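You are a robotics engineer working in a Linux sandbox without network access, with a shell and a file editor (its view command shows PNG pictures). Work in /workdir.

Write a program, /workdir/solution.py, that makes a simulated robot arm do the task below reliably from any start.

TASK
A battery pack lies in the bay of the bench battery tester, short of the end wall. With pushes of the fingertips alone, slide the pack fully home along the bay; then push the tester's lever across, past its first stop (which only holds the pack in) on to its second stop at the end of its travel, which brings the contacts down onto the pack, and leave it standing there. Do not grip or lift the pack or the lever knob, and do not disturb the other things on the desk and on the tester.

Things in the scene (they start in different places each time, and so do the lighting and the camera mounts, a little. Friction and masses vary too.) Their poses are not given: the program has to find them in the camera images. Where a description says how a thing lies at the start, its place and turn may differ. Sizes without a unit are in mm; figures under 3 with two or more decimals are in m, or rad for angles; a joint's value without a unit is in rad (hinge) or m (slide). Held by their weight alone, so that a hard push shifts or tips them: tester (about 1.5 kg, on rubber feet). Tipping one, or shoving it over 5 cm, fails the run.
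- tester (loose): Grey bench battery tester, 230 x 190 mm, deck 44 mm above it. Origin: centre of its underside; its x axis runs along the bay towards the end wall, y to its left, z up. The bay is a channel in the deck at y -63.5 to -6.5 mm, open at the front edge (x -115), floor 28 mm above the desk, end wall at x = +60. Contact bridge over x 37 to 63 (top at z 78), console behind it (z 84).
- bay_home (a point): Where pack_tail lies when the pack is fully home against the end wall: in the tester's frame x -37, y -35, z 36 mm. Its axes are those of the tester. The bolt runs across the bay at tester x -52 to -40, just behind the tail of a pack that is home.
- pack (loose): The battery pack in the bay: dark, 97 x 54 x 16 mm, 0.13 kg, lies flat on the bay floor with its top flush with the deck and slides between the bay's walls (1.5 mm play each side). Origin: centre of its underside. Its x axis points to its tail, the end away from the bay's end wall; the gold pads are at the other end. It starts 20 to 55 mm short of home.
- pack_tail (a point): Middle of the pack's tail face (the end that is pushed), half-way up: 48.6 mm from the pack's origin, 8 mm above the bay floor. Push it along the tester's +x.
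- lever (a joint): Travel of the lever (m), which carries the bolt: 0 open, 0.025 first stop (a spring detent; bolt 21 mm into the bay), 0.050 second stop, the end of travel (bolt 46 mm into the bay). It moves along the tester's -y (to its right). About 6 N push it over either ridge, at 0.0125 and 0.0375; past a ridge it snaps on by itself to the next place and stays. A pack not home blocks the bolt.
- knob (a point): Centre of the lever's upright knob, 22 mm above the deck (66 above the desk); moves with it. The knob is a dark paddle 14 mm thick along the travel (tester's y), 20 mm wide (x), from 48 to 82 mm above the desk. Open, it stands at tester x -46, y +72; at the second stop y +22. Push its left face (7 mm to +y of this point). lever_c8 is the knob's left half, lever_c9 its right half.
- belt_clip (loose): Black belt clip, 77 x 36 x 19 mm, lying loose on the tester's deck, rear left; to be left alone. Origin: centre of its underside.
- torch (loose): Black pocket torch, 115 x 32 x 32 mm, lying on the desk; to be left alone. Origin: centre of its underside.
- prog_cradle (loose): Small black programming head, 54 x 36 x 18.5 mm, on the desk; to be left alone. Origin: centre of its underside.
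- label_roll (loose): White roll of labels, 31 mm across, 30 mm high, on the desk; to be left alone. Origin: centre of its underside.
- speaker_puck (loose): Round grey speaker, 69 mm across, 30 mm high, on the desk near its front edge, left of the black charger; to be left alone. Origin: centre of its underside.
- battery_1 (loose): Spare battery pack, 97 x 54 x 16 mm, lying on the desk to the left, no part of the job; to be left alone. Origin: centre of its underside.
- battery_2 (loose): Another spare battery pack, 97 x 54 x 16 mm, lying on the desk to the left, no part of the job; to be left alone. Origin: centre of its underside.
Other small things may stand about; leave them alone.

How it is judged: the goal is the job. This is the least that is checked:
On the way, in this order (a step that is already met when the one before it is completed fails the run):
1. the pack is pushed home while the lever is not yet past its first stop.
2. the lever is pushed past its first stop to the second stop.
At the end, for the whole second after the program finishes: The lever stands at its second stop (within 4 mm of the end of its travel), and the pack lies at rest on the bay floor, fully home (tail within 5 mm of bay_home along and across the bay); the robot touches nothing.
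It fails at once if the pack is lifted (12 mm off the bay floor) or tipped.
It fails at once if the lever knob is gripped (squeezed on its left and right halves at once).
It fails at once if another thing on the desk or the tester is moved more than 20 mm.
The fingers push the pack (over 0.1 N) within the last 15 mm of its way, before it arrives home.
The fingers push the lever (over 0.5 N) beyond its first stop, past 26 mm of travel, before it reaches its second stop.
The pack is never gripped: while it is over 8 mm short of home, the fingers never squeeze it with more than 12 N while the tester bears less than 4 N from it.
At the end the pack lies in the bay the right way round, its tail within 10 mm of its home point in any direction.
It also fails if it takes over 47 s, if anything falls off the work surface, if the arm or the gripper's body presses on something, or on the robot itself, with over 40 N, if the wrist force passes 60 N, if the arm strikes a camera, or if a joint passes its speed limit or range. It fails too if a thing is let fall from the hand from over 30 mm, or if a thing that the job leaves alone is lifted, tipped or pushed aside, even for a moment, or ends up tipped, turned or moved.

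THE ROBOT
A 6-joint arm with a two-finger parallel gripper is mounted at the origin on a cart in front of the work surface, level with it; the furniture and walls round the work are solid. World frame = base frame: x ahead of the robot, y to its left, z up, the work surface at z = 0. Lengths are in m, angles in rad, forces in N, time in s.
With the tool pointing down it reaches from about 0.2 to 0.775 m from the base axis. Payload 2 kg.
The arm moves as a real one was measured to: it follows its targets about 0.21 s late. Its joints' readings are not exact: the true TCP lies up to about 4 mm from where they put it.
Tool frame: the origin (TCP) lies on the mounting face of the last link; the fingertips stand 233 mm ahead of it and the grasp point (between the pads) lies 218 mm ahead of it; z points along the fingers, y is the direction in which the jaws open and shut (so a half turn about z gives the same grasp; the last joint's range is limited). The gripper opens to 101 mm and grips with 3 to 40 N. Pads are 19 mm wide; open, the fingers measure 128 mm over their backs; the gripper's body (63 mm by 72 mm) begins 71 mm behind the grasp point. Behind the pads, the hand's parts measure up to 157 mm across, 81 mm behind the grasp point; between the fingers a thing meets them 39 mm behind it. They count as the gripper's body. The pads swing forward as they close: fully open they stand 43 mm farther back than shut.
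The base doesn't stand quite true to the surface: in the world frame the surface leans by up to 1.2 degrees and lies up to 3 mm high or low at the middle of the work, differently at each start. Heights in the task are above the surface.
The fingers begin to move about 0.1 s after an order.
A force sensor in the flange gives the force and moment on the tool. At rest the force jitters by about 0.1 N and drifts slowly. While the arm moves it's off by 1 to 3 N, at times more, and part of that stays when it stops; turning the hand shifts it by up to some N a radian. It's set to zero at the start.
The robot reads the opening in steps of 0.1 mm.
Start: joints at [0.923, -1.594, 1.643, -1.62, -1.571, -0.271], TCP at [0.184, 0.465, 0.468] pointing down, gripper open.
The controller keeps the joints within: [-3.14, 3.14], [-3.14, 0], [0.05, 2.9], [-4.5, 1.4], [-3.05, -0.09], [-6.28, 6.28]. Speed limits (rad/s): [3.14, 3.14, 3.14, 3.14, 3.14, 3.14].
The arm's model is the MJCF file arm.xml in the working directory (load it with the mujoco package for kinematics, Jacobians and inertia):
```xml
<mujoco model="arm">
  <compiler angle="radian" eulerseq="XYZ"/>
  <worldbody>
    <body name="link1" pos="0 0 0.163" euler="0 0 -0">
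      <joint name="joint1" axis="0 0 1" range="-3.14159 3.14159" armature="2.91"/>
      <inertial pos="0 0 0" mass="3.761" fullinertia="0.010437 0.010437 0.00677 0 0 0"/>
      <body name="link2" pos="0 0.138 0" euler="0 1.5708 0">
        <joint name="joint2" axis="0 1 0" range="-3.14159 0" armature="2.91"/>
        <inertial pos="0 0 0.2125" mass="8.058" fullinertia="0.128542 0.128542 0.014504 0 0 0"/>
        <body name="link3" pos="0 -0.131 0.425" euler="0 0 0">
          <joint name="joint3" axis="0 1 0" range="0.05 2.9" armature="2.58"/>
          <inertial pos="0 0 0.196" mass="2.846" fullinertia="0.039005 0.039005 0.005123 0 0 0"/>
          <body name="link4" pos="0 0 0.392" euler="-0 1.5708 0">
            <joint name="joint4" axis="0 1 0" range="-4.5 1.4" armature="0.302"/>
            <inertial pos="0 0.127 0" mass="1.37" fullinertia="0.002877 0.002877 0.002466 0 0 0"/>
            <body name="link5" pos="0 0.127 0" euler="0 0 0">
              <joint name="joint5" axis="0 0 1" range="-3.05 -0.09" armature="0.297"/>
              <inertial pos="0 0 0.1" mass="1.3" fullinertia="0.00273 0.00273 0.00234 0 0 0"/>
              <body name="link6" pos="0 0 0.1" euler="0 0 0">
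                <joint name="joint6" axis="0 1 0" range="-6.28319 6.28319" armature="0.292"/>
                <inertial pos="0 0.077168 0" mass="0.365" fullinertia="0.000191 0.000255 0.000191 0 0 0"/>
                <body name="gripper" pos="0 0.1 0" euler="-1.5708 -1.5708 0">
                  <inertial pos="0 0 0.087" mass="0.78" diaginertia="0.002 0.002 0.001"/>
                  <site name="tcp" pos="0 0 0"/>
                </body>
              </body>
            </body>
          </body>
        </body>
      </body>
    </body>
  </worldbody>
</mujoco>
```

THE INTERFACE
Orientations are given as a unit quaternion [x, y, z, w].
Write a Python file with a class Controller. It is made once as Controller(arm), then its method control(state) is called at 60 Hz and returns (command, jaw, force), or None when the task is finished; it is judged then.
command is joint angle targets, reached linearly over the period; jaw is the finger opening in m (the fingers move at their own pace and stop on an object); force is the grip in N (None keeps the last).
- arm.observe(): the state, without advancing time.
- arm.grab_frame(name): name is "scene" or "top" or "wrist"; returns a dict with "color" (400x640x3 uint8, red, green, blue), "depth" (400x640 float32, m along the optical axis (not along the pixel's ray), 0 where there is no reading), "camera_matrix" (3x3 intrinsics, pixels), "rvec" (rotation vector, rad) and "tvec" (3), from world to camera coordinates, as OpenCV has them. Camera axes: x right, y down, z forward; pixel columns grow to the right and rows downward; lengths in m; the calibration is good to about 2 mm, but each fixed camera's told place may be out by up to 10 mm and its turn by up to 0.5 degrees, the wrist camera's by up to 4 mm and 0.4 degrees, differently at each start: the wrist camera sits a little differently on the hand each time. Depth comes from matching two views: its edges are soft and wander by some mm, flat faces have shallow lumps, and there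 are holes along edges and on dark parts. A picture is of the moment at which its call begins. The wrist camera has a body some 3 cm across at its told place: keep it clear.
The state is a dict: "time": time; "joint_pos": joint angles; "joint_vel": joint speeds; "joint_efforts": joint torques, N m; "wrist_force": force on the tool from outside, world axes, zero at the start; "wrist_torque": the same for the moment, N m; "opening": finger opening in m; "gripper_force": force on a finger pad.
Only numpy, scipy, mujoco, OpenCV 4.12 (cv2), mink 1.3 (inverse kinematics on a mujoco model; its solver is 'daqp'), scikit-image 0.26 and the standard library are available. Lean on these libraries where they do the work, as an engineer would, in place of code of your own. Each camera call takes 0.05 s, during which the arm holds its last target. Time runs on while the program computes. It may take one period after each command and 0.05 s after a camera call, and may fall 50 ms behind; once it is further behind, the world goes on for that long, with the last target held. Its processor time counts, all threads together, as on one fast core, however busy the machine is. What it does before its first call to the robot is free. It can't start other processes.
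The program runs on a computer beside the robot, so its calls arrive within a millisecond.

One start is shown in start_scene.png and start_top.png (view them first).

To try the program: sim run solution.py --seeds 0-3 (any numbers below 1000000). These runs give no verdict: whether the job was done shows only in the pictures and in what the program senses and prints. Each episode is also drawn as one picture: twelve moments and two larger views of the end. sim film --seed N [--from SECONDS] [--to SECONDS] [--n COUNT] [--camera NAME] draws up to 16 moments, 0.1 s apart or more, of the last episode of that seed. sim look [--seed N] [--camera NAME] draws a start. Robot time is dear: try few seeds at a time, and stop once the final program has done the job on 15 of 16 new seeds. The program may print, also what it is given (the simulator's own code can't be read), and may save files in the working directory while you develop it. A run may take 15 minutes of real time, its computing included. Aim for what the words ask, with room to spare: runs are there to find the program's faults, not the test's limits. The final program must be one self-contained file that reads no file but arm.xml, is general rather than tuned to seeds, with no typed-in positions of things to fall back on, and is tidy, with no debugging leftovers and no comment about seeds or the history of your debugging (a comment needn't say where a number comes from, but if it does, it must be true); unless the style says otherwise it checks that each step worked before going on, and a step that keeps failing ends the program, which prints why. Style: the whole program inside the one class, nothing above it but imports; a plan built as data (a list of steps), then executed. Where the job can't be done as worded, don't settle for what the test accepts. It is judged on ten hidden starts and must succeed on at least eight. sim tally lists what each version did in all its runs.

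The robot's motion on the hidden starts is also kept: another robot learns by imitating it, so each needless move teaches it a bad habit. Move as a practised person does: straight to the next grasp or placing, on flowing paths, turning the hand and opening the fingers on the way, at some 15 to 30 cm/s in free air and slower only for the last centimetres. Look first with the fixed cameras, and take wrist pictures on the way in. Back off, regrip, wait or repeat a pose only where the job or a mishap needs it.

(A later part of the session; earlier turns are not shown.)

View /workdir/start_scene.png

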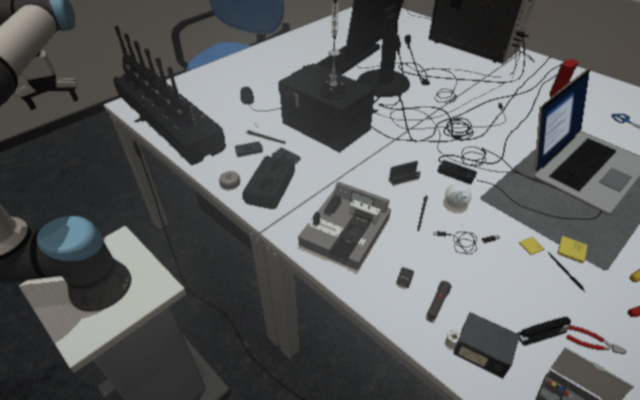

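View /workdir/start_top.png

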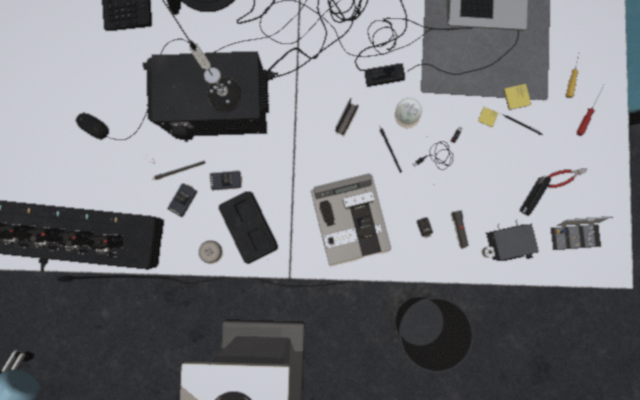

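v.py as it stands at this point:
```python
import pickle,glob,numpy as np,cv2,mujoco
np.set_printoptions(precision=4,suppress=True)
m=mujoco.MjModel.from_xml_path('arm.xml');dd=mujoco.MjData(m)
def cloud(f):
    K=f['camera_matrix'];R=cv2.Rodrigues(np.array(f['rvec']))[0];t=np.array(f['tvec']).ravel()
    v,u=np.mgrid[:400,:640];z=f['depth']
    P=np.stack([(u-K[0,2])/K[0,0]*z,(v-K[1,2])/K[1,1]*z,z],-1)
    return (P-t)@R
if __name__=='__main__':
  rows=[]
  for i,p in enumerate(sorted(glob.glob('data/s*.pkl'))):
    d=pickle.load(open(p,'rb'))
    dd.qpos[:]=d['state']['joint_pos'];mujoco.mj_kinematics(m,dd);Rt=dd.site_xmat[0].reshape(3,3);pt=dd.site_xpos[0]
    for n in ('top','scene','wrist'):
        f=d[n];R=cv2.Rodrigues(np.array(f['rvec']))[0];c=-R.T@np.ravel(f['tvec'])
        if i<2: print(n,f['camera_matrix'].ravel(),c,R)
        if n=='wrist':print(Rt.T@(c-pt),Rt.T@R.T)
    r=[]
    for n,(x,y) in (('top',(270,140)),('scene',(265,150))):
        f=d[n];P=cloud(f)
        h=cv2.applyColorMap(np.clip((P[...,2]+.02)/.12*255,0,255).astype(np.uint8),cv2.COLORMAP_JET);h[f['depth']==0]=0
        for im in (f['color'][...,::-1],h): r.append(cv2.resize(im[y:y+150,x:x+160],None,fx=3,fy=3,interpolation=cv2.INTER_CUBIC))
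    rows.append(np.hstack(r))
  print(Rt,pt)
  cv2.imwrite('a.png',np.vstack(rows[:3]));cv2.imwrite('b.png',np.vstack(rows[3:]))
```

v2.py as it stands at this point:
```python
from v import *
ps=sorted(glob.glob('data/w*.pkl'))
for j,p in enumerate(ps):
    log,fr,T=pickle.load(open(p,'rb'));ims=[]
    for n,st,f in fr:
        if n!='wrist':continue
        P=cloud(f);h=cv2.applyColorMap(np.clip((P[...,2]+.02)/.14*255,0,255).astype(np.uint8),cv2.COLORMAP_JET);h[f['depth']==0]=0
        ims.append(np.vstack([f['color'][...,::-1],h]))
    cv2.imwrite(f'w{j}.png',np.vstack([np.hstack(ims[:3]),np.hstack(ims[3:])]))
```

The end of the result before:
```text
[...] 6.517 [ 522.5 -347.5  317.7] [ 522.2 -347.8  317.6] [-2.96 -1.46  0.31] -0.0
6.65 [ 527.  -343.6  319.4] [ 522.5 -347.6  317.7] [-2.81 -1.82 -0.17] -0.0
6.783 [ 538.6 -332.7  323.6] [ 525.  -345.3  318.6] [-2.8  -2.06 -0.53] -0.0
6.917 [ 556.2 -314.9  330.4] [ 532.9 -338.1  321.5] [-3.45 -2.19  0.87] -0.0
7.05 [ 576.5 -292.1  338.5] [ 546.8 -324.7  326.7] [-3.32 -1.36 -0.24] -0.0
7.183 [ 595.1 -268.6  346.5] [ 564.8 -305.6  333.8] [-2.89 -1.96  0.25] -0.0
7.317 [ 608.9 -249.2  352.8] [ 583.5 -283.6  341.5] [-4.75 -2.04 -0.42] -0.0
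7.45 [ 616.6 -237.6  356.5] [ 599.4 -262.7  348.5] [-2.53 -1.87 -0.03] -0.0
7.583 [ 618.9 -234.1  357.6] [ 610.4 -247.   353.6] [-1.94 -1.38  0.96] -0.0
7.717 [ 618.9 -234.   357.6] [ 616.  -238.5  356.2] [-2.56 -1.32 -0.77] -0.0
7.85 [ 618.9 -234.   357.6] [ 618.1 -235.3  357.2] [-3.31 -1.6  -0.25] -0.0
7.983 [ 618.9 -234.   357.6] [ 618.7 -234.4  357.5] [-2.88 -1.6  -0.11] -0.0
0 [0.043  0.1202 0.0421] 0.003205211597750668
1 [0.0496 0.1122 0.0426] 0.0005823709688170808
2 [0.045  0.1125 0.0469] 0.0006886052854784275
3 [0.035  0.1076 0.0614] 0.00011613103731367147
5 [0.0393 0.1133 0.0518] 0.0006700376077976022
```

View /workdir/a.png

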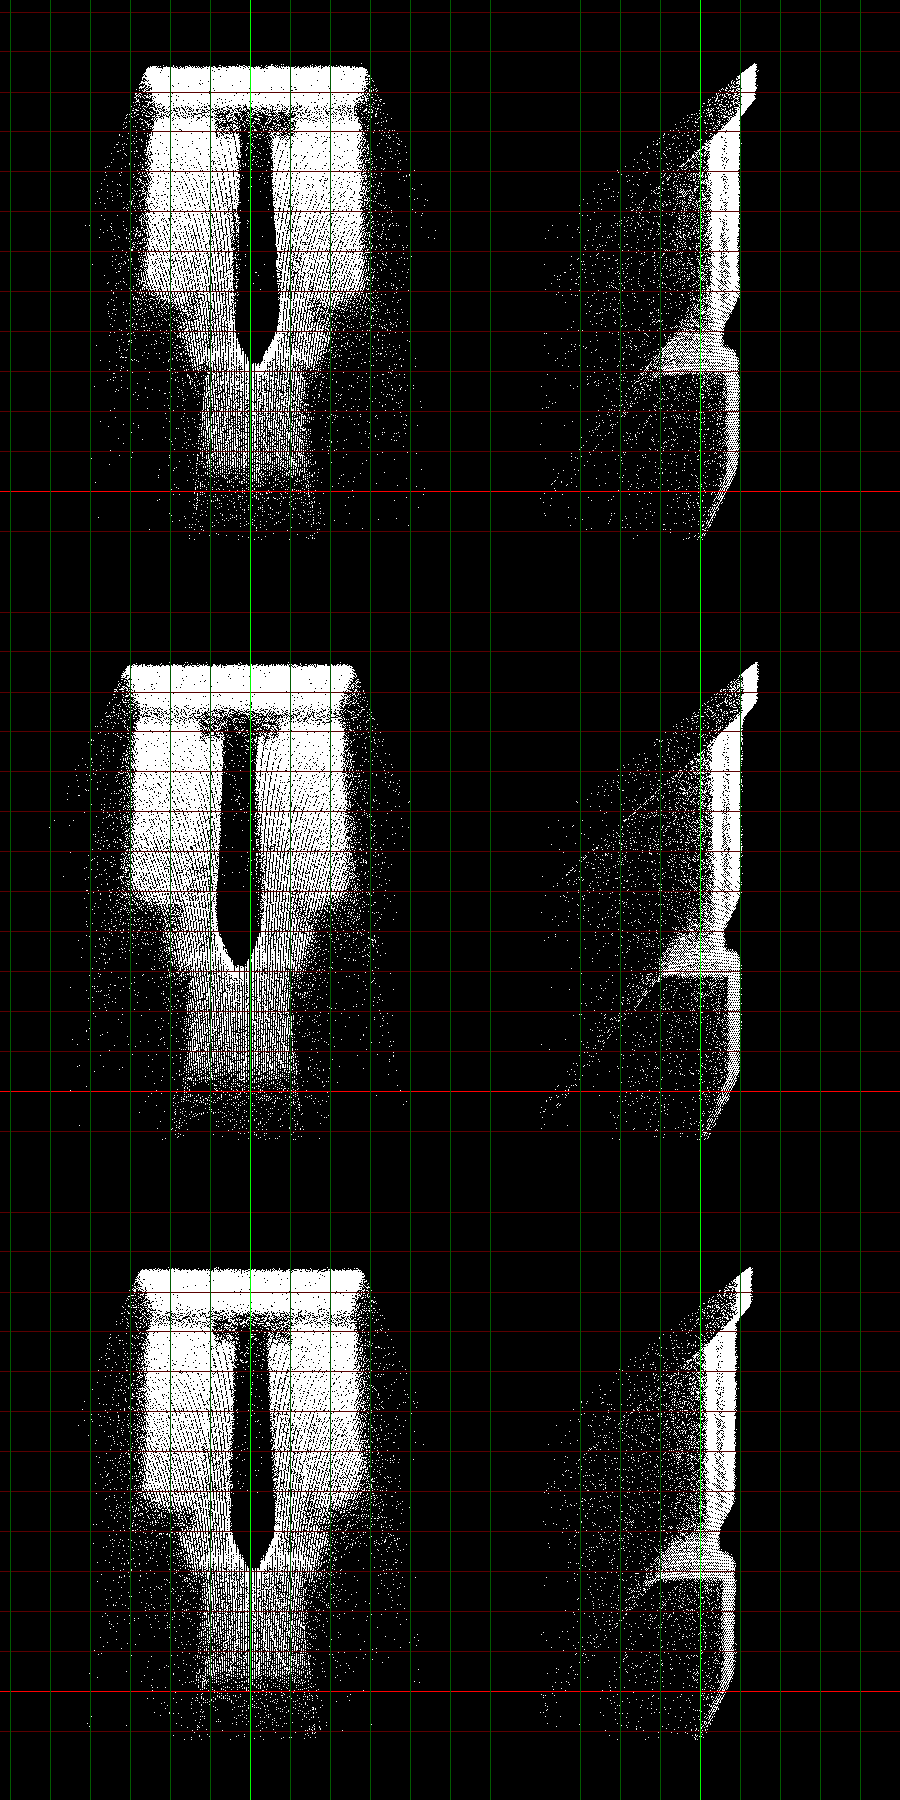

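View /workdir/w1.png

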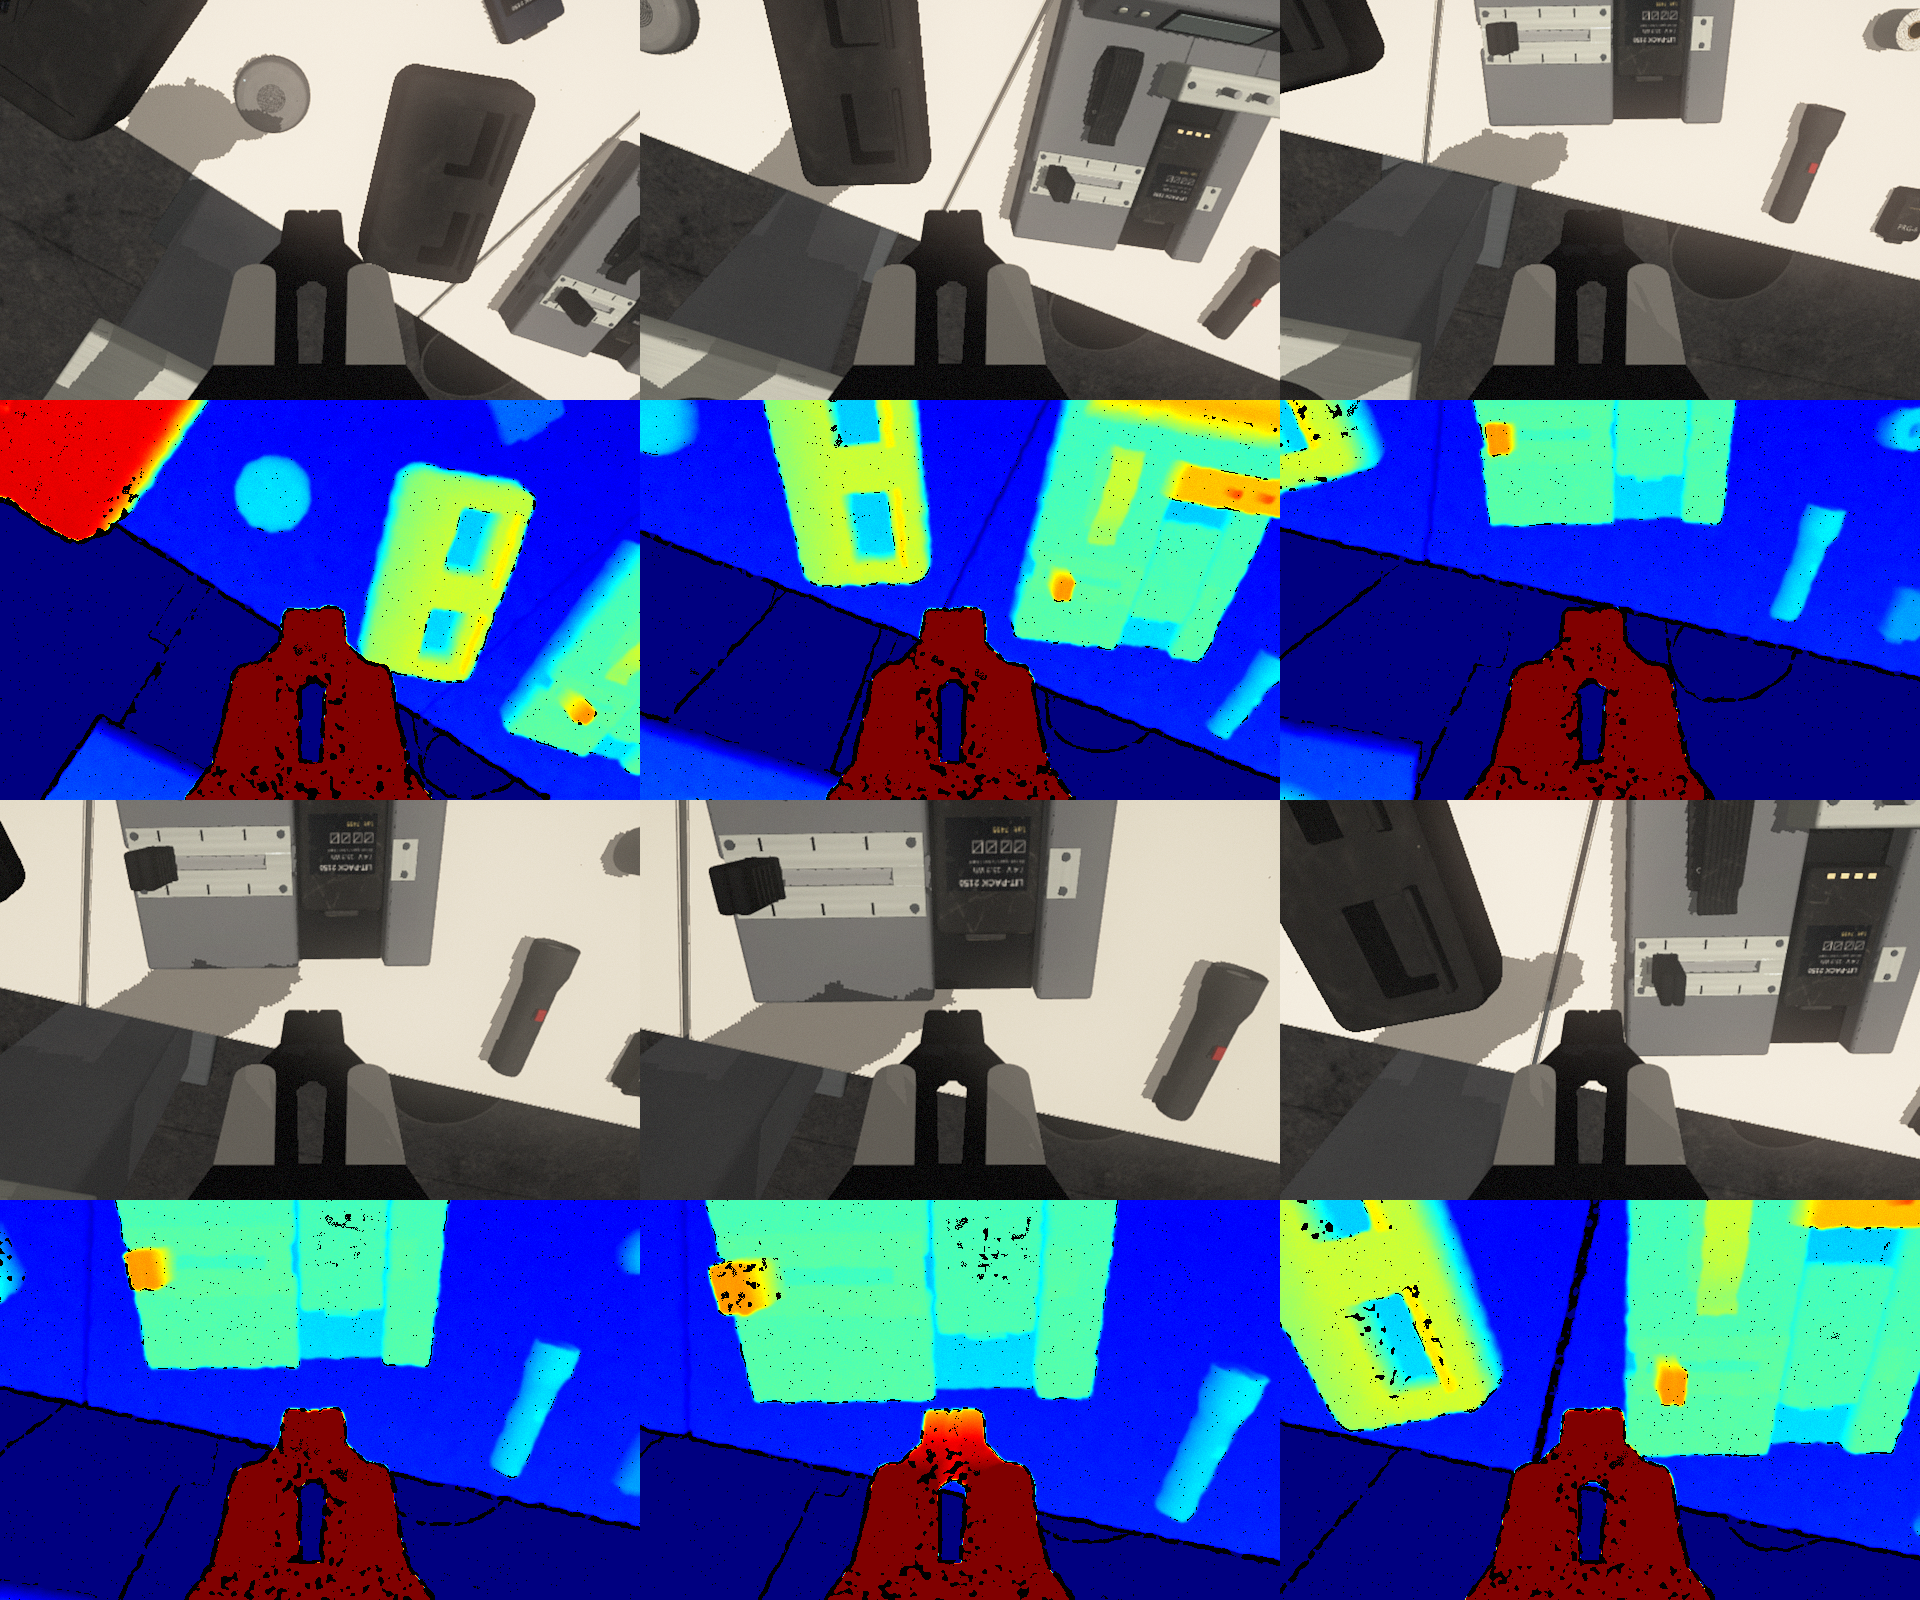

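```bash
cd /workdir; cat > solution.py <<'E'
import cv2
import mink
import mujoco
import numpy as np
from scipy.optimize import least_squares
from scipy.spatial.transform import Rotation
from scipy.special import expit


class Controller:
    """Slides the battery pack home with the shut fingertips, then pushes the lever to its second stop.

    The top camera finds the tester; wrist pictures taken in passing refine its pose and check
    each push. Routes are for the middle of the fingertips, in the tester's frame. Units: m, s, N.
    """

    PERIOD = 1 / 60
    TRIES = 3

    # The tester, in its own frame.
    HALF_LENGTH, HALF_WIDTH, DECK_Z = 0.115, 0.095, 0.044
    BAY_Y, BAY_HALF_WIDTH, FLOOR_Z, HOME_X = -0.035, 0.0285, 0.028, -0.037
    FARTHEST_TAIL_X = HOME_X - 0.055
    KNOB_X, KNOB_OPEN_Y, KNOB_HALF_THICKNESS, KNOB_TOP_Z = -0.046, 0.072, 0.007, 0.082
    BRIDGE_Z, CONSOLE_Z = 0.078, 0.084
    FULL_TRAVEL = 0.050

    # The shut fingertips, in the tool frame.
    TIP_Z, TIP_HALF_X, TIP_HALF_Y = 0.233, 0.0095, 0.0135
    GRIP = 20.0

    # Fingertip heights for pushing the pack, pushing the knob and passing over the knob.
    PACK_PUSH_Z, KNOB_PUSH_Z, CLEAR_Z = 0.0345, 0.062, 0.108

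    # Speeds, acceleration and force thresholds.
    TRAVEL, NEAR, PUSH, CREEP, ACCELERATION = 0.29, 0.17, 0.05, 0.008, 0.7
    SEATED_FORCE, BUMP_FORCE, JAM_FORCE = 3.0, 7.0, 13.0

    class Setback(Exception):
        """A step did not work; the message says why."""

    def __init__(self, arm):
        self.arm = arm
        model = mujoco.MjModel.from_xml_path("arm.xml")
        self.commanded = mink.Configuration(model)
        self.measured = mink.Configuration(model)
        self.ik_task = mink.FrameTask("tcp", "site", position_cost=1.0, orientation_cost=1.0)
        self.ik_limits = [mink.ConfigurationLimit(model)]

        self.state = None
        self.forces = []
        self.tip = self.yaw = None  # commanded, in the world
        self.velocity = np.zeros(3)
        self.origin = self.axes = None  # the tester's frame
        self.tail_x = self.travel = None
        self.mount_error = None

        # Each step: its name, its action, and the step to take up again if it does not work.
        self.plan = [
            ("find tester", self.find_tester, "find tester"),
            ("reach bay", self.reach_bay, "reach bay"),
            ("sight pack", self.sight_pack, "reach bay"),
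            ("push pack", self.push_pack, "reach bay"),
            ("leave bay", self.leave_bay, "reach bay"),
            ("check pack", self.check_pack, "reach bay"),
            ("push lever", self.push_lever, "reach bay"),
            ("leave knob", self.leave_knob, "leave knob"),
            ("check lever", self.check_lever, "push lever"),
        ]
        self.commands = self.execute()

    def control(self, state):
        self.state = state
        self.forces.append(np.asarray(state["wrist_force"]))
        return next(self.commands, None)

    def execute(self):
        """Runs the plan. Steps that move return their commands; steps that only look return None."""
        self.commanded.update(np.asarray(self.state["joint_pos"]))
        self.tip, tool = self.measured_pose()
        self.yaw = self.heading(tool)
        names = [name for name, _, _ in self.plan]
        failures = dict.fromkeys(names, 0)
        index = 0
        while index < len(self.plan):
            name, action, resume = self.plan[index]
            try:
                yield from action() or ()
                index += 1
            except self.Setback as why:
                failures[name] += 1
                print(f"{name}: {why}")
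                yield from self.get_clear()
                if failures[name] == self.TRIES:
                    print(f"Giving up: '{name}' failed {self.TRIES} times ({why}).")
                    return
                index = names.index(resume)
        print("Done: the pack is home and the lever stands at its second stop.")

    # ------------------------------------------------------------------ steps

    def find_tester(self):
        """Matches the tester's relief, at every heading, against the top camera's height map."""
        points = self.cloud(self.picture("top"))
        cell, corner, shape = 0.007, np.array([0.1, -0.84]), (125, 240)
        cells = np.floor((points[:, :2] - corner) / cell).astype(int)
        inside = np.all((cells >= 0) & (cells < shape), axis=1)
        points, cells = points[inside], np.ravel_multi_index(cells[inside].T, shape)
        desk = self.fit_plane(points[np.abs(points[:, 2]) < 0.04][::10], (0.02, 0.01, 0.005))
        heights = np.clip(points[:, 2] - points[:, :2] @ desk[:2] - desk[2], 0, 0.12)
        size = shape[0] * shape[1]
        relief = np.bincount(cells, heights, size) / np.maximum(np.bincount(cells, None, size), 1)
        relief = relief.reshape(shape).astype(np.float32)

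        radius = 24
        grid = np.mgrid[-radius:radius + 1, -radius:radius + 1] * cell
        matches = []
        for yaw in np.radians(np.arange(-180, 180, 5)):
            x, y = self.unturn(*grid, yaw)
            mask = (np.abs(x) < self.HALF_LENGTH + 0.015) & (np.abs(y) < self.HALF_WIDTH + 0.015)
            errors = cv2.matchTemplate(relief, self.tester_relief(x, y), cv2.TM_SQDIFF,
                                       mask=mask.astype(np.float32))
            error, _, (column, row), _ = cv2.minMaxLoc(errors)
            matches.append((error / mask.sum(), row, column, yaw))
        error, row, column, yaw = min(matches)
        if error > 0.018 ** 2:
            raise self.Setback("nothing in the top view has the tester's shape")
        centre = corner + (np.array([row, column]) + radius + 0.5) * cell
        self.origin = np.append(centre, centre @ desk[:2] + desk[2])
        self.axes = self.tilt_of(desk) @ Rotation.from_euler("z", yaw).as_matrix()

    def reach_bay(self):
        """Swings in over the mouth of the bay, shutting the fingers, and starts down."""
        x = self.FARTHEST_TAIL_X - 0.005
        route = [((x, self.BAY_Y, 0.165), self.TRAVEL, 0.09),
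                 ((x, self.BAY_Y, 0.100), self.TRAVEL, 0)]
        yield from self.move(route, end_speed=0.13)

    def sight_pack(self):
        if self.state["opening"] > 0.003:
            raise self.Setback("the fingers have not shut")
        self.survey()

    def push_pack(self):
        """Drops in behind the pack and slides it on until the end wall is felt."""
        behind = self.tail_x - self.TIP_HALF_X - 0.012
        home = self.HOME_X - self.TIP_HALF_X
        y, z = self.BAY_Y, self.PACK_PUSH_Z
        route = [((behind, y, self.DECK_Z + 0.012), self.NEAR, 0.02),
                 ((behind, y, z), 0.08, 0.008),
                 ((home - 0.004, y, z), self.PUSH, 0)]
        yield from self.move(route, end_speed=self.CREEP)

        sliding = self.force(samples=30)
        for command in self.follow([((home + 0.008, y, z), self.CREEP, 0)]):
            if (sliding - self.force())[0] > self.SEATED_FORCE:
                break
            yield command
        else:
            raise self.Setback("the end wall was not felt")
        self.halt()
        short = home - self.to_tester(self.tip)[0]
        if short > 0.005:
            raise self.Setback(f"the pack stuck {short * 1000:.0f} mm short of home")

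    def leave_bay(self):
        """Eases off the pack's tail and rises towards the knob."""
        x, y, z = self.to_tester(self.tip)
        route = [((x - 0.007, y, z + 0.002), self.NEAR, 0.005),
                 ((x - 0.007, y, self.DECK_Z + 0.015), self.NEAR, 0.02),
                 ((self.KNOB_X - 0.004, y + 0.045, self.CLEAR_Z), self.NEAR, 0.03),
                 ((self.KNOB_X - 0.002, y + 0.080, self.CLEAR_Z), self.NEAR, 0)]
        yield from self.move(route, end_speed=self.NEAR, limit=self.JAM_FORCE + self.BUMP_FORCE)

    def check_pack(self):
        self.survey()
        self.require_pack_home()

    def push_lever(self):
        """Comes down left of the knob and pushes it over both ridges; it snaps the last bit itself."""
        touching = self.KNOB_OPEN_Y + self.KNOB_HALF_THICKNESS + self.TIP_HALF_Y
        beside = touching - self.travel + 0.011
        x, z = self.KNOB_X, self.KNOB_PUSH_Z
        route = [((x, beside, self.CLEAR_Z), self.NEAR, 0.022),
                 ((x, beside, z), self.NEAR, 0.010),
                 ((x, touching - self.FULL_TRAVEL + 0.002, z), self.PUSH, 0)]
        yield from self.move(route, limit=self.JAM_FORCE, settle=0.003)

    def leave_knob(self):
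        x, y, z = self.to_tester(self.tip)
        route = [((x, y + 0.008, z + 0.004), self.NEAR, 0.008),
                 ((x - 0.025, y + 0.008, self.CLEAR_Z + 0.02), self.NEAR, 0)]
        yield from self.move(route, limit=self.JAM_FORCE, settle=0.008)

    def check_lever(self):
        self.survey()
        if self.travel < self.FULL_TRAVEL - 0.006:
            raise self.Setback(f"the lever stands at {self.travel * 1000:.0f} mm of its travel")
        self.require_pack_home()

    def require_pack_home(self):
        short = self.HOME_X - self.tail_x
        if short > 0.006:
            raise self.Setback(f"the pack is seen {short * 1000:.0f} mm short of home")

    def get_clear(self):
        """After a setback: backs out of any contact and rises above the tester."""
        if self.origin is None:
            yield self.command()
            return
        heading = self.axes.T @ self.velocity
        self.halt()
        x, y, z = self.to_tester(self.tip) - 0.005 * heading / max(np.linalg.norm(heading), 1e-9)
        route = [((x, y, z), self.PUSH, 0.003), ((x, y, max(z + 0.005, self.CLEAR_Z)), self.NEAR, 0)]
        yield from self.follow(route, settle=0.003)

    # ------------------------------------------------------------- perception

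    def picture(self, camera):
        """Returns depth, intrinsics, and the camera's axes and place in the world."""
        frame = self.arm.grab_frame(camera)
        axes = cv2.Rodrigues(np.asarray(frame["rvec"], float))[0].T
        return frame["depth"], np.asarray(frame["camera_matrix"]), axes, -axes @ np.ravel(frame["tvec"])

    @staticmethod
    def cloud(picture, stride=2):
        depth, intrinsics, axes, place = picture
        rows, columns = np.multiply(np.nonzero(depth[::stride, ::stride]), stride)
        rays = np.column_stack([columns, rows, np.ones(len(rows))]) @ np.linalg.inv(intrinsics).T
        return (rays * depth[rows, columns, None]) @ axes.T + place

    @staticmethod
    def sight_lines(picture, points):
        """Returns what the camera sees along its lines of sight through points (NaN if nothing)."""
        depth, intrinsics, axes, place = picture
        local = (points - place) @ axes
        columns, rows = np.rint((local / local[:, 2:]) @ intrinsics[:2].T).astype(int).T
        inside = (rows >= 0) & (rows < depth.shape[0]) & (columns >= 0) & (columns < depth.shape[1])
        reading = np.zeros(len(points))
        reading[inside] = depth[rows[inside], columns[inside]]
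        reading[reading == 0] = np.nan
        return place + (points - place) * (reading / local[:, 2])[:, None]

    def survey(self):
        """Updates the tester's frame, the pack's tail and the lever's travel from a wrist picture."""
        tip, tool = self.measured_pose()
        depth, intrinsics, axes, place = self.picture("wrist")
        if self.mount_error is None:
            self.mount_error = self.measure_mount((depth, intrinsics, axes, place), tip, tool)
        picture = depth, intrinsics, axes, place - tool @ self.mount_error
        points = self.cloud(picture)
        on_tool = (points - tip) @ tool
        points = self.to_tester(points[(on_tool[:, 2] > 0.012) | (np.abs(on_tool[:, 1]) > 0.05)])
        points = self.axes @ points.T
        points = points.T + self.origin
        self.level_on_deck(points)
        self.fit_outline(picture)
        self.tail_x = self.find_tail(picture)
        self.travel = self.find_travel(points)

    def measure_mount(self, picture, tip, tool):
        """How far the wrist camera sees the fingertips from where they are, in the tool frame."""
        y, z = np.mgrid[-0.022:0.022:0.0004, -0.022:0.012:0.0004]
        face = np.column_stack([np.full(y.size, self.TIP_HALF_X), y.ravel(), z.ravel()])
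        seen = ((self.sight_lines(picture, face @ tool.T + tip) - tip) @ tool).reshape(*y.shape, 3)
        finger = np.abs(seen[..., 0] - self.TIP_HALF_X) < 0.012
        middle = finger & (np.abs(y) < 0.007) & (z < -0.008)
        if middle.sum() < 100:
            raise self.Setback("the wrist camera does not see the fingertips")
        x = np.median(seen[middle, 0])
        camera = (picture[3] - tip) @ tool
        outline = camera + (face - camera) * (x - camera[0]) / (self.TIP_HALF_X - camera[0])
        y, z = outline[:, 1].reshape(y.shape), outline[:, 2].reshape(y.shape)
        band = (z[0] > -0.018) & (z[0] < -0.006)
        sides = [np.median(np.where(finger, sign * y, -1).max(axis=0)[band]) for sign in (1, -1)]
        centre = (sides[0] - sides[1]) / 2
        end = np.median(np.where(finger, z, -1).max(axis=1)[np.abs(y[:, 0] - centre) < 0.009])
        error = np.array([x - self.TIP_HALF_X, centre, end])
        if np.abs(error).max() > 0.008:
            raise self.Setback("the fingertips are not where the wrist camera should see them")
        return error

    def level_on_deck(self, points):
        """Sets the height and tilt of the tester's frame from the points on its deck."""
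        points = self.to_tester(points[::3]) - (0, 0, self.DECK_Z)
        x, y, z = points.T
        deck = (np.abs(x) < self.HALF_LENGTH) & (np.abs(y) < self.HALF_WIDTH) & (np.abs(z) < 0.025)
        deck &= (np.abs(y - self.BAY_Y) > self.BAY_HALF_WIDTH) & (np.abs(x - self.KNOB_X) > 0.022)
        plane = self.fit_plane(points[deck], (0.006, 0.003, 0.0015, 0.0015))
        deck_centre = self.to_world((0, 0, self.DECK_Z + plane[2]))
        self.axes = self.axes @ self.tilt_of(plane)
        self.origin = deck_centre - self.DECK_Z * self.axes[:, 2]

    def section(self, picture, x, y):
        """Cuts the scene just under the deck. Returns where it is solid, and where that is known."""
        level = self.DECK_Z - 0.005
        points = self.to_world(np.column_stack([x, y, np.full(len(x), level)]))
        height = self.to_tester(self.sight_lines(picture, points))[:, 2]
        return height > level, height < self.DECK_Z + 0.008

    def fit_outline(self, picture):
        """Shifts and turns the tester's frame until the deck's outline fits the picture."""
        for margin, spacing, softness in ((0.030, 0.0061, 0.004), (0.006, 0.0013, 0.001)):
            x, y = np.mgrid[-self.HALF_LENGTH - margin:0.03:spacing,
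                            -self.HALF_WIDTH - margin:self.HALF_WIDTH + margin:spacing].reshape(2, -1)
            by_pack = (x > self.FARTHEST_TAIL_X - 0.006) & (np.abs(y - self.BAY_Y) < self.BAY_HALF_WIDTH + 0.008)
            near_edge = (np.abs(self.depth_in_deck(x, y)) < margin) & ~by_pack
            x, y = x[near_edge], y[near_edge]
            solid, known = self.section(picture, x, y)
            if known.sum() < 200:
                raise self.Setback("too little of the tester's outline is in view")
            x, y, solid = x[known], y[known], solid[known]

            def misfit(pose):
                return expit(self.depth_in_deck(*self.unturn(x - pose[0], y - pose[1], pose[2])) / softness) - solid

            fit = least_squares(misfit, np.zeros(3), x_scale=(0.001, 0.001, 0.01), method="lm", ftol=1e-4)
            self.origin = self.to_world((fit.x[0], fit.x[1], 0))
            self.axes = self.axes @ Rotation.from_euler("z", fit.x[2]).as_matrix()
        if np.mean(np.abs(fit.fun) > 0.5) > 0.25:
            raise self.Setback("the tester's outline does not fit the wrist picture")

    def find_tail(self, picture):
        """The x at which the bay steps up from its floor to the pack's top."""
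        x, y = np.mgrid[-0.105:-0.020:0.0005, self.BAY_Y - 0.02:self.BAY_Y + 0.02:0.001]
        solid, known = self.section(picture, x.ravel(), y.ravel())
        votes = np.where(known, np.where(solid, -1, 1), 0).reshape(x.shape).sum(axis=1)
        floor = np.cumsum(votes)
        if min(floor.max(), floor.max() - floor[-1]) < 30:
            raise self.Setback("the pack's tail is not seen in the bay")
        return x[floor == floor.max(), 0].mean()

    def find_travel(self, points):
        x, y, z = self.to_tester(points).T
        top = (np.abs(x - self.KNOB_X) < 0.014) & (np.abs(z - self.KNOB_TOP_Z) < 0.006)
        top &= (y < self.KNOB_OPEN_Y + 0.015) & (y > self.KNOB_OPEN_Y - self.FULL_TRAVEL - 0.015)
        if top.sum() < 15:
            raise self.Setback("the lever's knob is not seen")
        return np.clip(self.KNOB_OPEN_Y - np.percentile(y[top], (10, 90)).mean(), 0, self.FULL_TRAVEL)

    def depth_in_deck(self, x, y):
        """Distance inside the deck's outline, with the bay cut out; negative outside."""
        return np.minimum.reduce([self.HALF_LENGTH - np.abs(x), self.HALF_WIDTH - np.abs(y),
                                  np.abs(y - self.BAY_Y) - self.BAY_HALF_WIDTH])

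    def tester_relief(self, x, y):
        body = (np.abs(x) < self.HALF_LENGTH) & (np.abs(y) < self.HALF_WIDTH)
        mouth = (x < -0.075) & (np.abs(y - self.BAY_Y) < self.BAY_HALF_WIDTH)
        bridge = (np.abs(x - 0.05) < 0.013) & (np.abs(y - self.BAY_Y) < 0.045)
        return np.select([~body, mouth, bridge, x > 0.085],
                         [0, self.FLOOR_Z, self.BRIDGE_Z, self.CONSOLE_Z], self.DECK_Z).astype(np.float32)

    def fit_plane(self, points, tolerances):
        """Fits z = a x + b y + c to the points near it, tightening the tolerance in turn."""
        if len(points) < 100:
            raise self.Setback("too few depth readings to fit a surface")
        design = np.column_stack([points[:, :2], np.ones(len(points))])
        plane = np.array([0, 0, np.median(points[:, 2])])
        for tolerance in tolerances:
            near = np.abs(design @ plane - points[:, 2]) < tolerance
            plane = np.linalg.lstsq(design[near], points[near, 2], rcond=None)[0]
        return plane

    # --------------------------------------------------------------- geometry

    @staticmethod
    def tilt_of(plane):
        return Rotation.from_rotvec([plane[1], -plane[0], 0]).as_matrix()

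    @staticmethod
    def unturn(x, y, angle):
        cos, sin = np.cos(angle), np.sin(angle)
        return cos * x + sin * y, cos * y - sin * x

    @staticmethod
    def heading(axes):
        return np.arctan2(axes[1, 0], axes[0, 0])

    def to_world(self, points):
        return np.asarray(points) @ self.axes.T + self.origin

    def to_tester(self, points):
        return (points - self.origin) @ self.axes

    # ----------------------------------------------------------------- motion

    def measured_pose(self):
        """The fingertips' place and the tool's axes, from the joint readings."""
        self.measured.update(np.asarray(self.state["joint_pos"]))
        pose = self.measured.get_transform_frame_to_world("tcp", "site")
        tool = pose.rotation().as_matrix()
        return pose.translation() + self.TIP_Z * tool[:, 2], tool

    def force(self, samples=3):
        """The mean of the latest wrist forces, in the tester's axes."""
        return np.mean(self.forces[-samples:], axis=0) @ self.axes

    def halt(self):
        """Drops the lead that the targets have over the arm."""
        self.tip = self.measured_pose()[0]
        self.velocity = np.zeros(3)

    def command(self):
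        down = mink.SO3.from_z_radians(self.yaw) @ mink.SO3.from_x_radians(np.pi)
        self.ik_task.set_target(mink.SE3.from_rotation_and_translation(down, self.tip + (0, 0, self.TIP_Z)))
        for _ in range(2):
            rates = mink.solve_ik(self.commanded, [self.ik_task], self.PERIOD, "daqp",
                                  damping=1e-6, limits=self.ik_limits)
            self.commanded.integrate_inplace(rates, self.PERIOD)
        return self.commanded.q, 0.0, self.GRIP

    def move(self, route, end_speed=0.0, limit=BUMP_FORCE, settle=None):
        """Follows a route, giving it up if the force strays from its first value by over limit."""
        free = self.force(samples=20)
        for command in self.follow(route, end_speed, settle):
            push = np.linalg.norm(self.force() - free)
            if push > limit:
                raise self.Setback(f"the hand met a resistance of {push:.0f} N")
            yield command

    def follow(self, route, end_speed=0.0, settle=None):
        """Yields the commands for a route, turning the hand square to the tester on the way.

        With settle, it ends only once the arm is within that distance of the route's end.
        """
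        path = self.trajectory(route, end_speed)
        yaws = self.yaw, self.heading(self.axes)
        for tick, point in enumerate(path, 1):
            share = min(tick / (0.8 * len(path)), 1)
            self.yaw = yaws[0] + (yaws[1] - yaws[0]) * share ** 2 * (3 - 2 * share)
            self.tip, self.velocity = point, (point - self.tip) / self.PERIOD
            yield self.command()
        for _ in range(30 if settle else 0):
            if np.linalg.norm(self.measured_pose()[0] - self.tip) < settle:
                break
            yield self.command()

    def trajectory(self, route, end_speed):
        """World points, one per period, along a route of (point, speed on the way there, rounding).

        It carries on from the present velocity, and slows for bends and for slower legs.
        """
        legs = [(self.to_world(point), speed, rounding) for point, speed, rounding in route]
        start_speed = np.linalg.norm(self.velocity)
        if start_speed > self.PUSH:
            legs.insert(0, (self.tip + 0.08 * self.velocity, start_speed, 0.08 * start_speed))

        points, speeds = [self.tip], [start_speed]
        for index, (corner, speed, rounding) in enumerate(legs):
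            after, next_speed, _ = legs[min(index + 1, len(legs) - 1)]
            back, on = points[-1] - corner, after - corner
            entry = corner + back * min(rounding / max(np.linalg.norm(back), 1e-9), 0.95)
            leave = corner + on * min(rounding / max(np.linalg.norm(on), 1e-9), 0.6)
            count = int(np.linalg.norm(entry - points[-1]) / 0.001) + 3
            points.extend(np.linspace(points[-1], entry, count)[1:])
            speeds.extend([speed] * (count - 1))
            if rounding:
                u = np.linspace(0, 1, 31)[1:, None]
                points.extend((1 - u) ** 2 * entry + 2 * u * (1 - u) * corner + u ** 2 * leave)
                speeds.extend(np.linspace(speed, next_speed, len(u)))
        points, speeds = np.array(points), np.array(speeds)

        steps = np.diff(points, axis=0)
        lengths = np.maximum(np.linalg.norm(steps, axis=1), 1e-9)
        turning = np.linalg.norm(np.diff(steps / lengths[:, None], axis=0), axis=1)
        curvature = 2 * turning / (lengths[1:] + lengths[:-1])
        speeds[1:-1] = np.minimum(speeds[1:-1], np.sqrt(self.ACCELERATION / np.maximum(curvature, 1e-9)))
        speeds[-1] = end_speed
        gain = 2 * self.ACCELERATION * np.append(0, np.cumsum(lengths))
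        speeding_up = np.minimum.accumulate(speeds ** 2 - gain) + gain
        slowing_down = np.minimum.accumulate((speeds ** 2 + gain)[::-1])[::-1] - gain
        speeds = np.sqrt(np.maximum(np.minimum(speeding_up, slowing_down), 0))

        times = np.append(0, np.cumsum(2 * lengths / np.maximum(speeds[1:] + speeds[:-1], 1e-6)))
        ticks = np.linspace(0, times[-1], max(round(times[-1] / self.PERIOD), 1) + 1)[1:]
        return np.column_stack([np.interp(ticks, times, axis) for axis in points.T])
E
python - <<'E'
import re
s=open('/workdir/solution.py').read()
s=s.replace("""        points = self.to_tester(points[(on_tool[:, 2] > 0.012) | (np.abs(on_tool[:, 1]) > 0.05)])
        points = self.axes @ points.T
        points = points.T + self.origin
""","""        points = points[(on_tool[:, 2] > 0.012) | (np.abs(on_tool[:, 1]) > 0.05)]
""")
open('/workdir/solution.py','w').write(s)
E
cat > off.py <<'E'
from v import *
import time
from solution import Controller
class Arm:
    def grab_frame(s,n): return s.f
def ortho(c,f,tool):
    R=cv2.Rodrigues(np.array(f['rvec']))[0];K=f['camera_matrix'];cam=-R.T@np.ravel(f['tvec'])-tool@c.mount_error
    x,y=np.mgrid[.03:-.13:-.0004,.11:-.11:-.0004]
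    L=(c.to_world(np.stack([x,y,x*0+.044],-1))-cam)@R.T;uv=((L/L[...,2:])@K.T).astype('f4')
    im=cv2.remap(f['color'][...,::-1],uv[...,0],uv[...,1],cv2.INTER_LINEAR);im=(255*(im/255)**.6).astype('u1').copy()
    px=lambda x,y:(int(round((.11-y)/.0004)),int(round((.03-x)/.0004)))
    for a,b in (((-.115,.095),(.03,-.095)),((-.115,-.0065),(.03,-.0635))): cv2.rectangle(im,px(*a),px(*b),(0,0,255))
    cv2.line(im,px(c.tail_x,-.01),px(c.tail_x,-.06),(0,255,0));cv2.circle(im,px(-.046,.072-c.travel),3,(0,255,255))
    return im
if __name__=='__main__':
  rows=[]
  for p in sorted(glob.glob('data/w*.pkl')):
    log,fr,T=pickle.load(open(p,'rb'));a=Arm();r=[]
    for n,st,f in [x for x in fr if x[0]=='wrist'][1:]:
        c=Controller(a);a.f=T[3];t=time.process_time();c.find_tester();t1=time.process_time();o=c.origin.copy()
        a.f=f;c.state=st
        try:c.survey()
        except c.Setback as e: print(e);r.append(np.zeros_like(r[0]) if r else np.zeros((400,550,3),'u1'));continue
        print(o*1e3,c.origin*1e3,np.degrees(c.heading(c.axes)).round(2),c.axes[:2,2],'tail',round(c.tail_x*1e3,1),'trav',round(c.travel*1e3,1),c.mount_error*1e3,round(t1-t,3),round(time.process_time()-t1,3))
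        r.append(ortho(c,f,c.measured_pose()[1])[:400,:550])
    rows.append(np.hstack([r[0],r[2],r[4]]));print()
  cv2.imwrite('a.png',np.vstack(rows))
E
OMP_NUM_THREADS=1 OPENBLAS_NUM_THREADS=1 python off.py
```

View /workdir/a.png

```text
[ 579.5    -353.5       3.3851] [ 577.5189 -353.9435   -3.6284] -16.02 [-0.0003 -0.0163] tail -62.0 trav 0.0 [-1.4315  1.2224 -3.7311] 0.175 0.012
[ 579.5    -353.5       3.3851] [ 575.9709 -353.4645   -3.0982] -16.47 [ 0.0021 -0.0137] tail -60.0 trav 0.0 [-1.5621  1.6315 -3.4878] 0.169 0.012
[ 579.5    -353.5       3.3851] [ 575.2998 -353.3314   -2.8596] -16.37 [ 0.0016 -0.0151] tail -60.0 trav 1.1 [-1.5624  1.021  -3.4871] 0.165 0.013
[ 579.5    -353.5       3.3851] [ 574.6689 -352.7006   -2.3827] -16.27 [ 0.0007 -0.0137] tail -60.0 trav 1.7 [-1.2723  1.2199 -3.2165] 0.161 0.012
[ 579.5    -353.5       3.3851] [ 574.9609 -354.2451   -2.6819] -16.3 [-0.0006 -0.014 ] tail -60.5 trav 0.0 [-1.3367  1.2209 -3.0961] 0.163 0.013

[ 607.5    -262.5      -4.8772] [ 615.3897 -278.115    -4.1966] 16.06 [0.0184 0.0018] tail -78.0 trav 0.0 [-0.7762 -2.2174 -2.9355] 0.173 0.012
[ 607.5    -262.5      -4.8772] [ 614.321  -278.1033   -4.148 ] 15.45 [ 0.0182 -0.0001] tail -78.0 trav 0.0 [-0.9881 -2.4245 -2.5357] 0.174 0.012
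[ 607.5    -262.5      -4.8772] [ 613.2021 -277.0521   -4.1597] 15.74 [0.0182 0.0016] tail -78.0 trav 1.8 [-0.9613 -2.4238 -2.5863] 0.167 0.013
[ 607.5    -262.5      -4.8772] [ 612.2704 -276.9154   -3.8219] 15.81 [0.0195 0.0023] tail -77.0 trav 1.5 [-0.7343 -2.4182 -2.208 ] 0.169 0.013
[ 607.5    -262.5      -4.8772] [ 613.6754 -278.1648   -3.8435] 16.01 [0.0188 0.0013] tail -78.5 trav 0.0 [-0.8804 -2.4218 -2.7387] 0.164 0.011

[ 628.5    -346.5       4.3926] [ 628.7446 -348.4914   -4.2976] -13.96 [-0.0061 -0.0087] tail -68.8 trav 0.0 [-2.4143  2.4702 -1.8993] 0.16 0.011
[ 628.5    -346.5       4.3926] [ 627.2087 -349.2832   -5.6738] -13.75 [-0.0039 -0.0064] tail -67.5 trav 0.7 [-2.3705  1.237  -1.9804] 0.163 0.012
[ 628.5    -346.5       4.3926] [ 626.7682 -348.5505   -6.3371] -14.04 [-0.0027 -0.0056] tail -68.0 trav 1.4 [-2.1852  1.0293 -2.3258] 0.164 0.013
[ 628.5    -346.5       4.3926] [ 626.2918 -347.8493   -7.0385] -13.98 [-0.0026 -0.0068] tail -67.5 trav 1.6 [-2.4628  1.0327 -3.0417] 0.159 0.011
[ 628.5    -346.5       4.3926] [ 626.2009 -348.6961   -5.2701] -13.88 [-0.0035 -0.0062] tail -68.0 trav 0.0 [-2.3801  1.4423 -1.9625] 0.164 0.013
```

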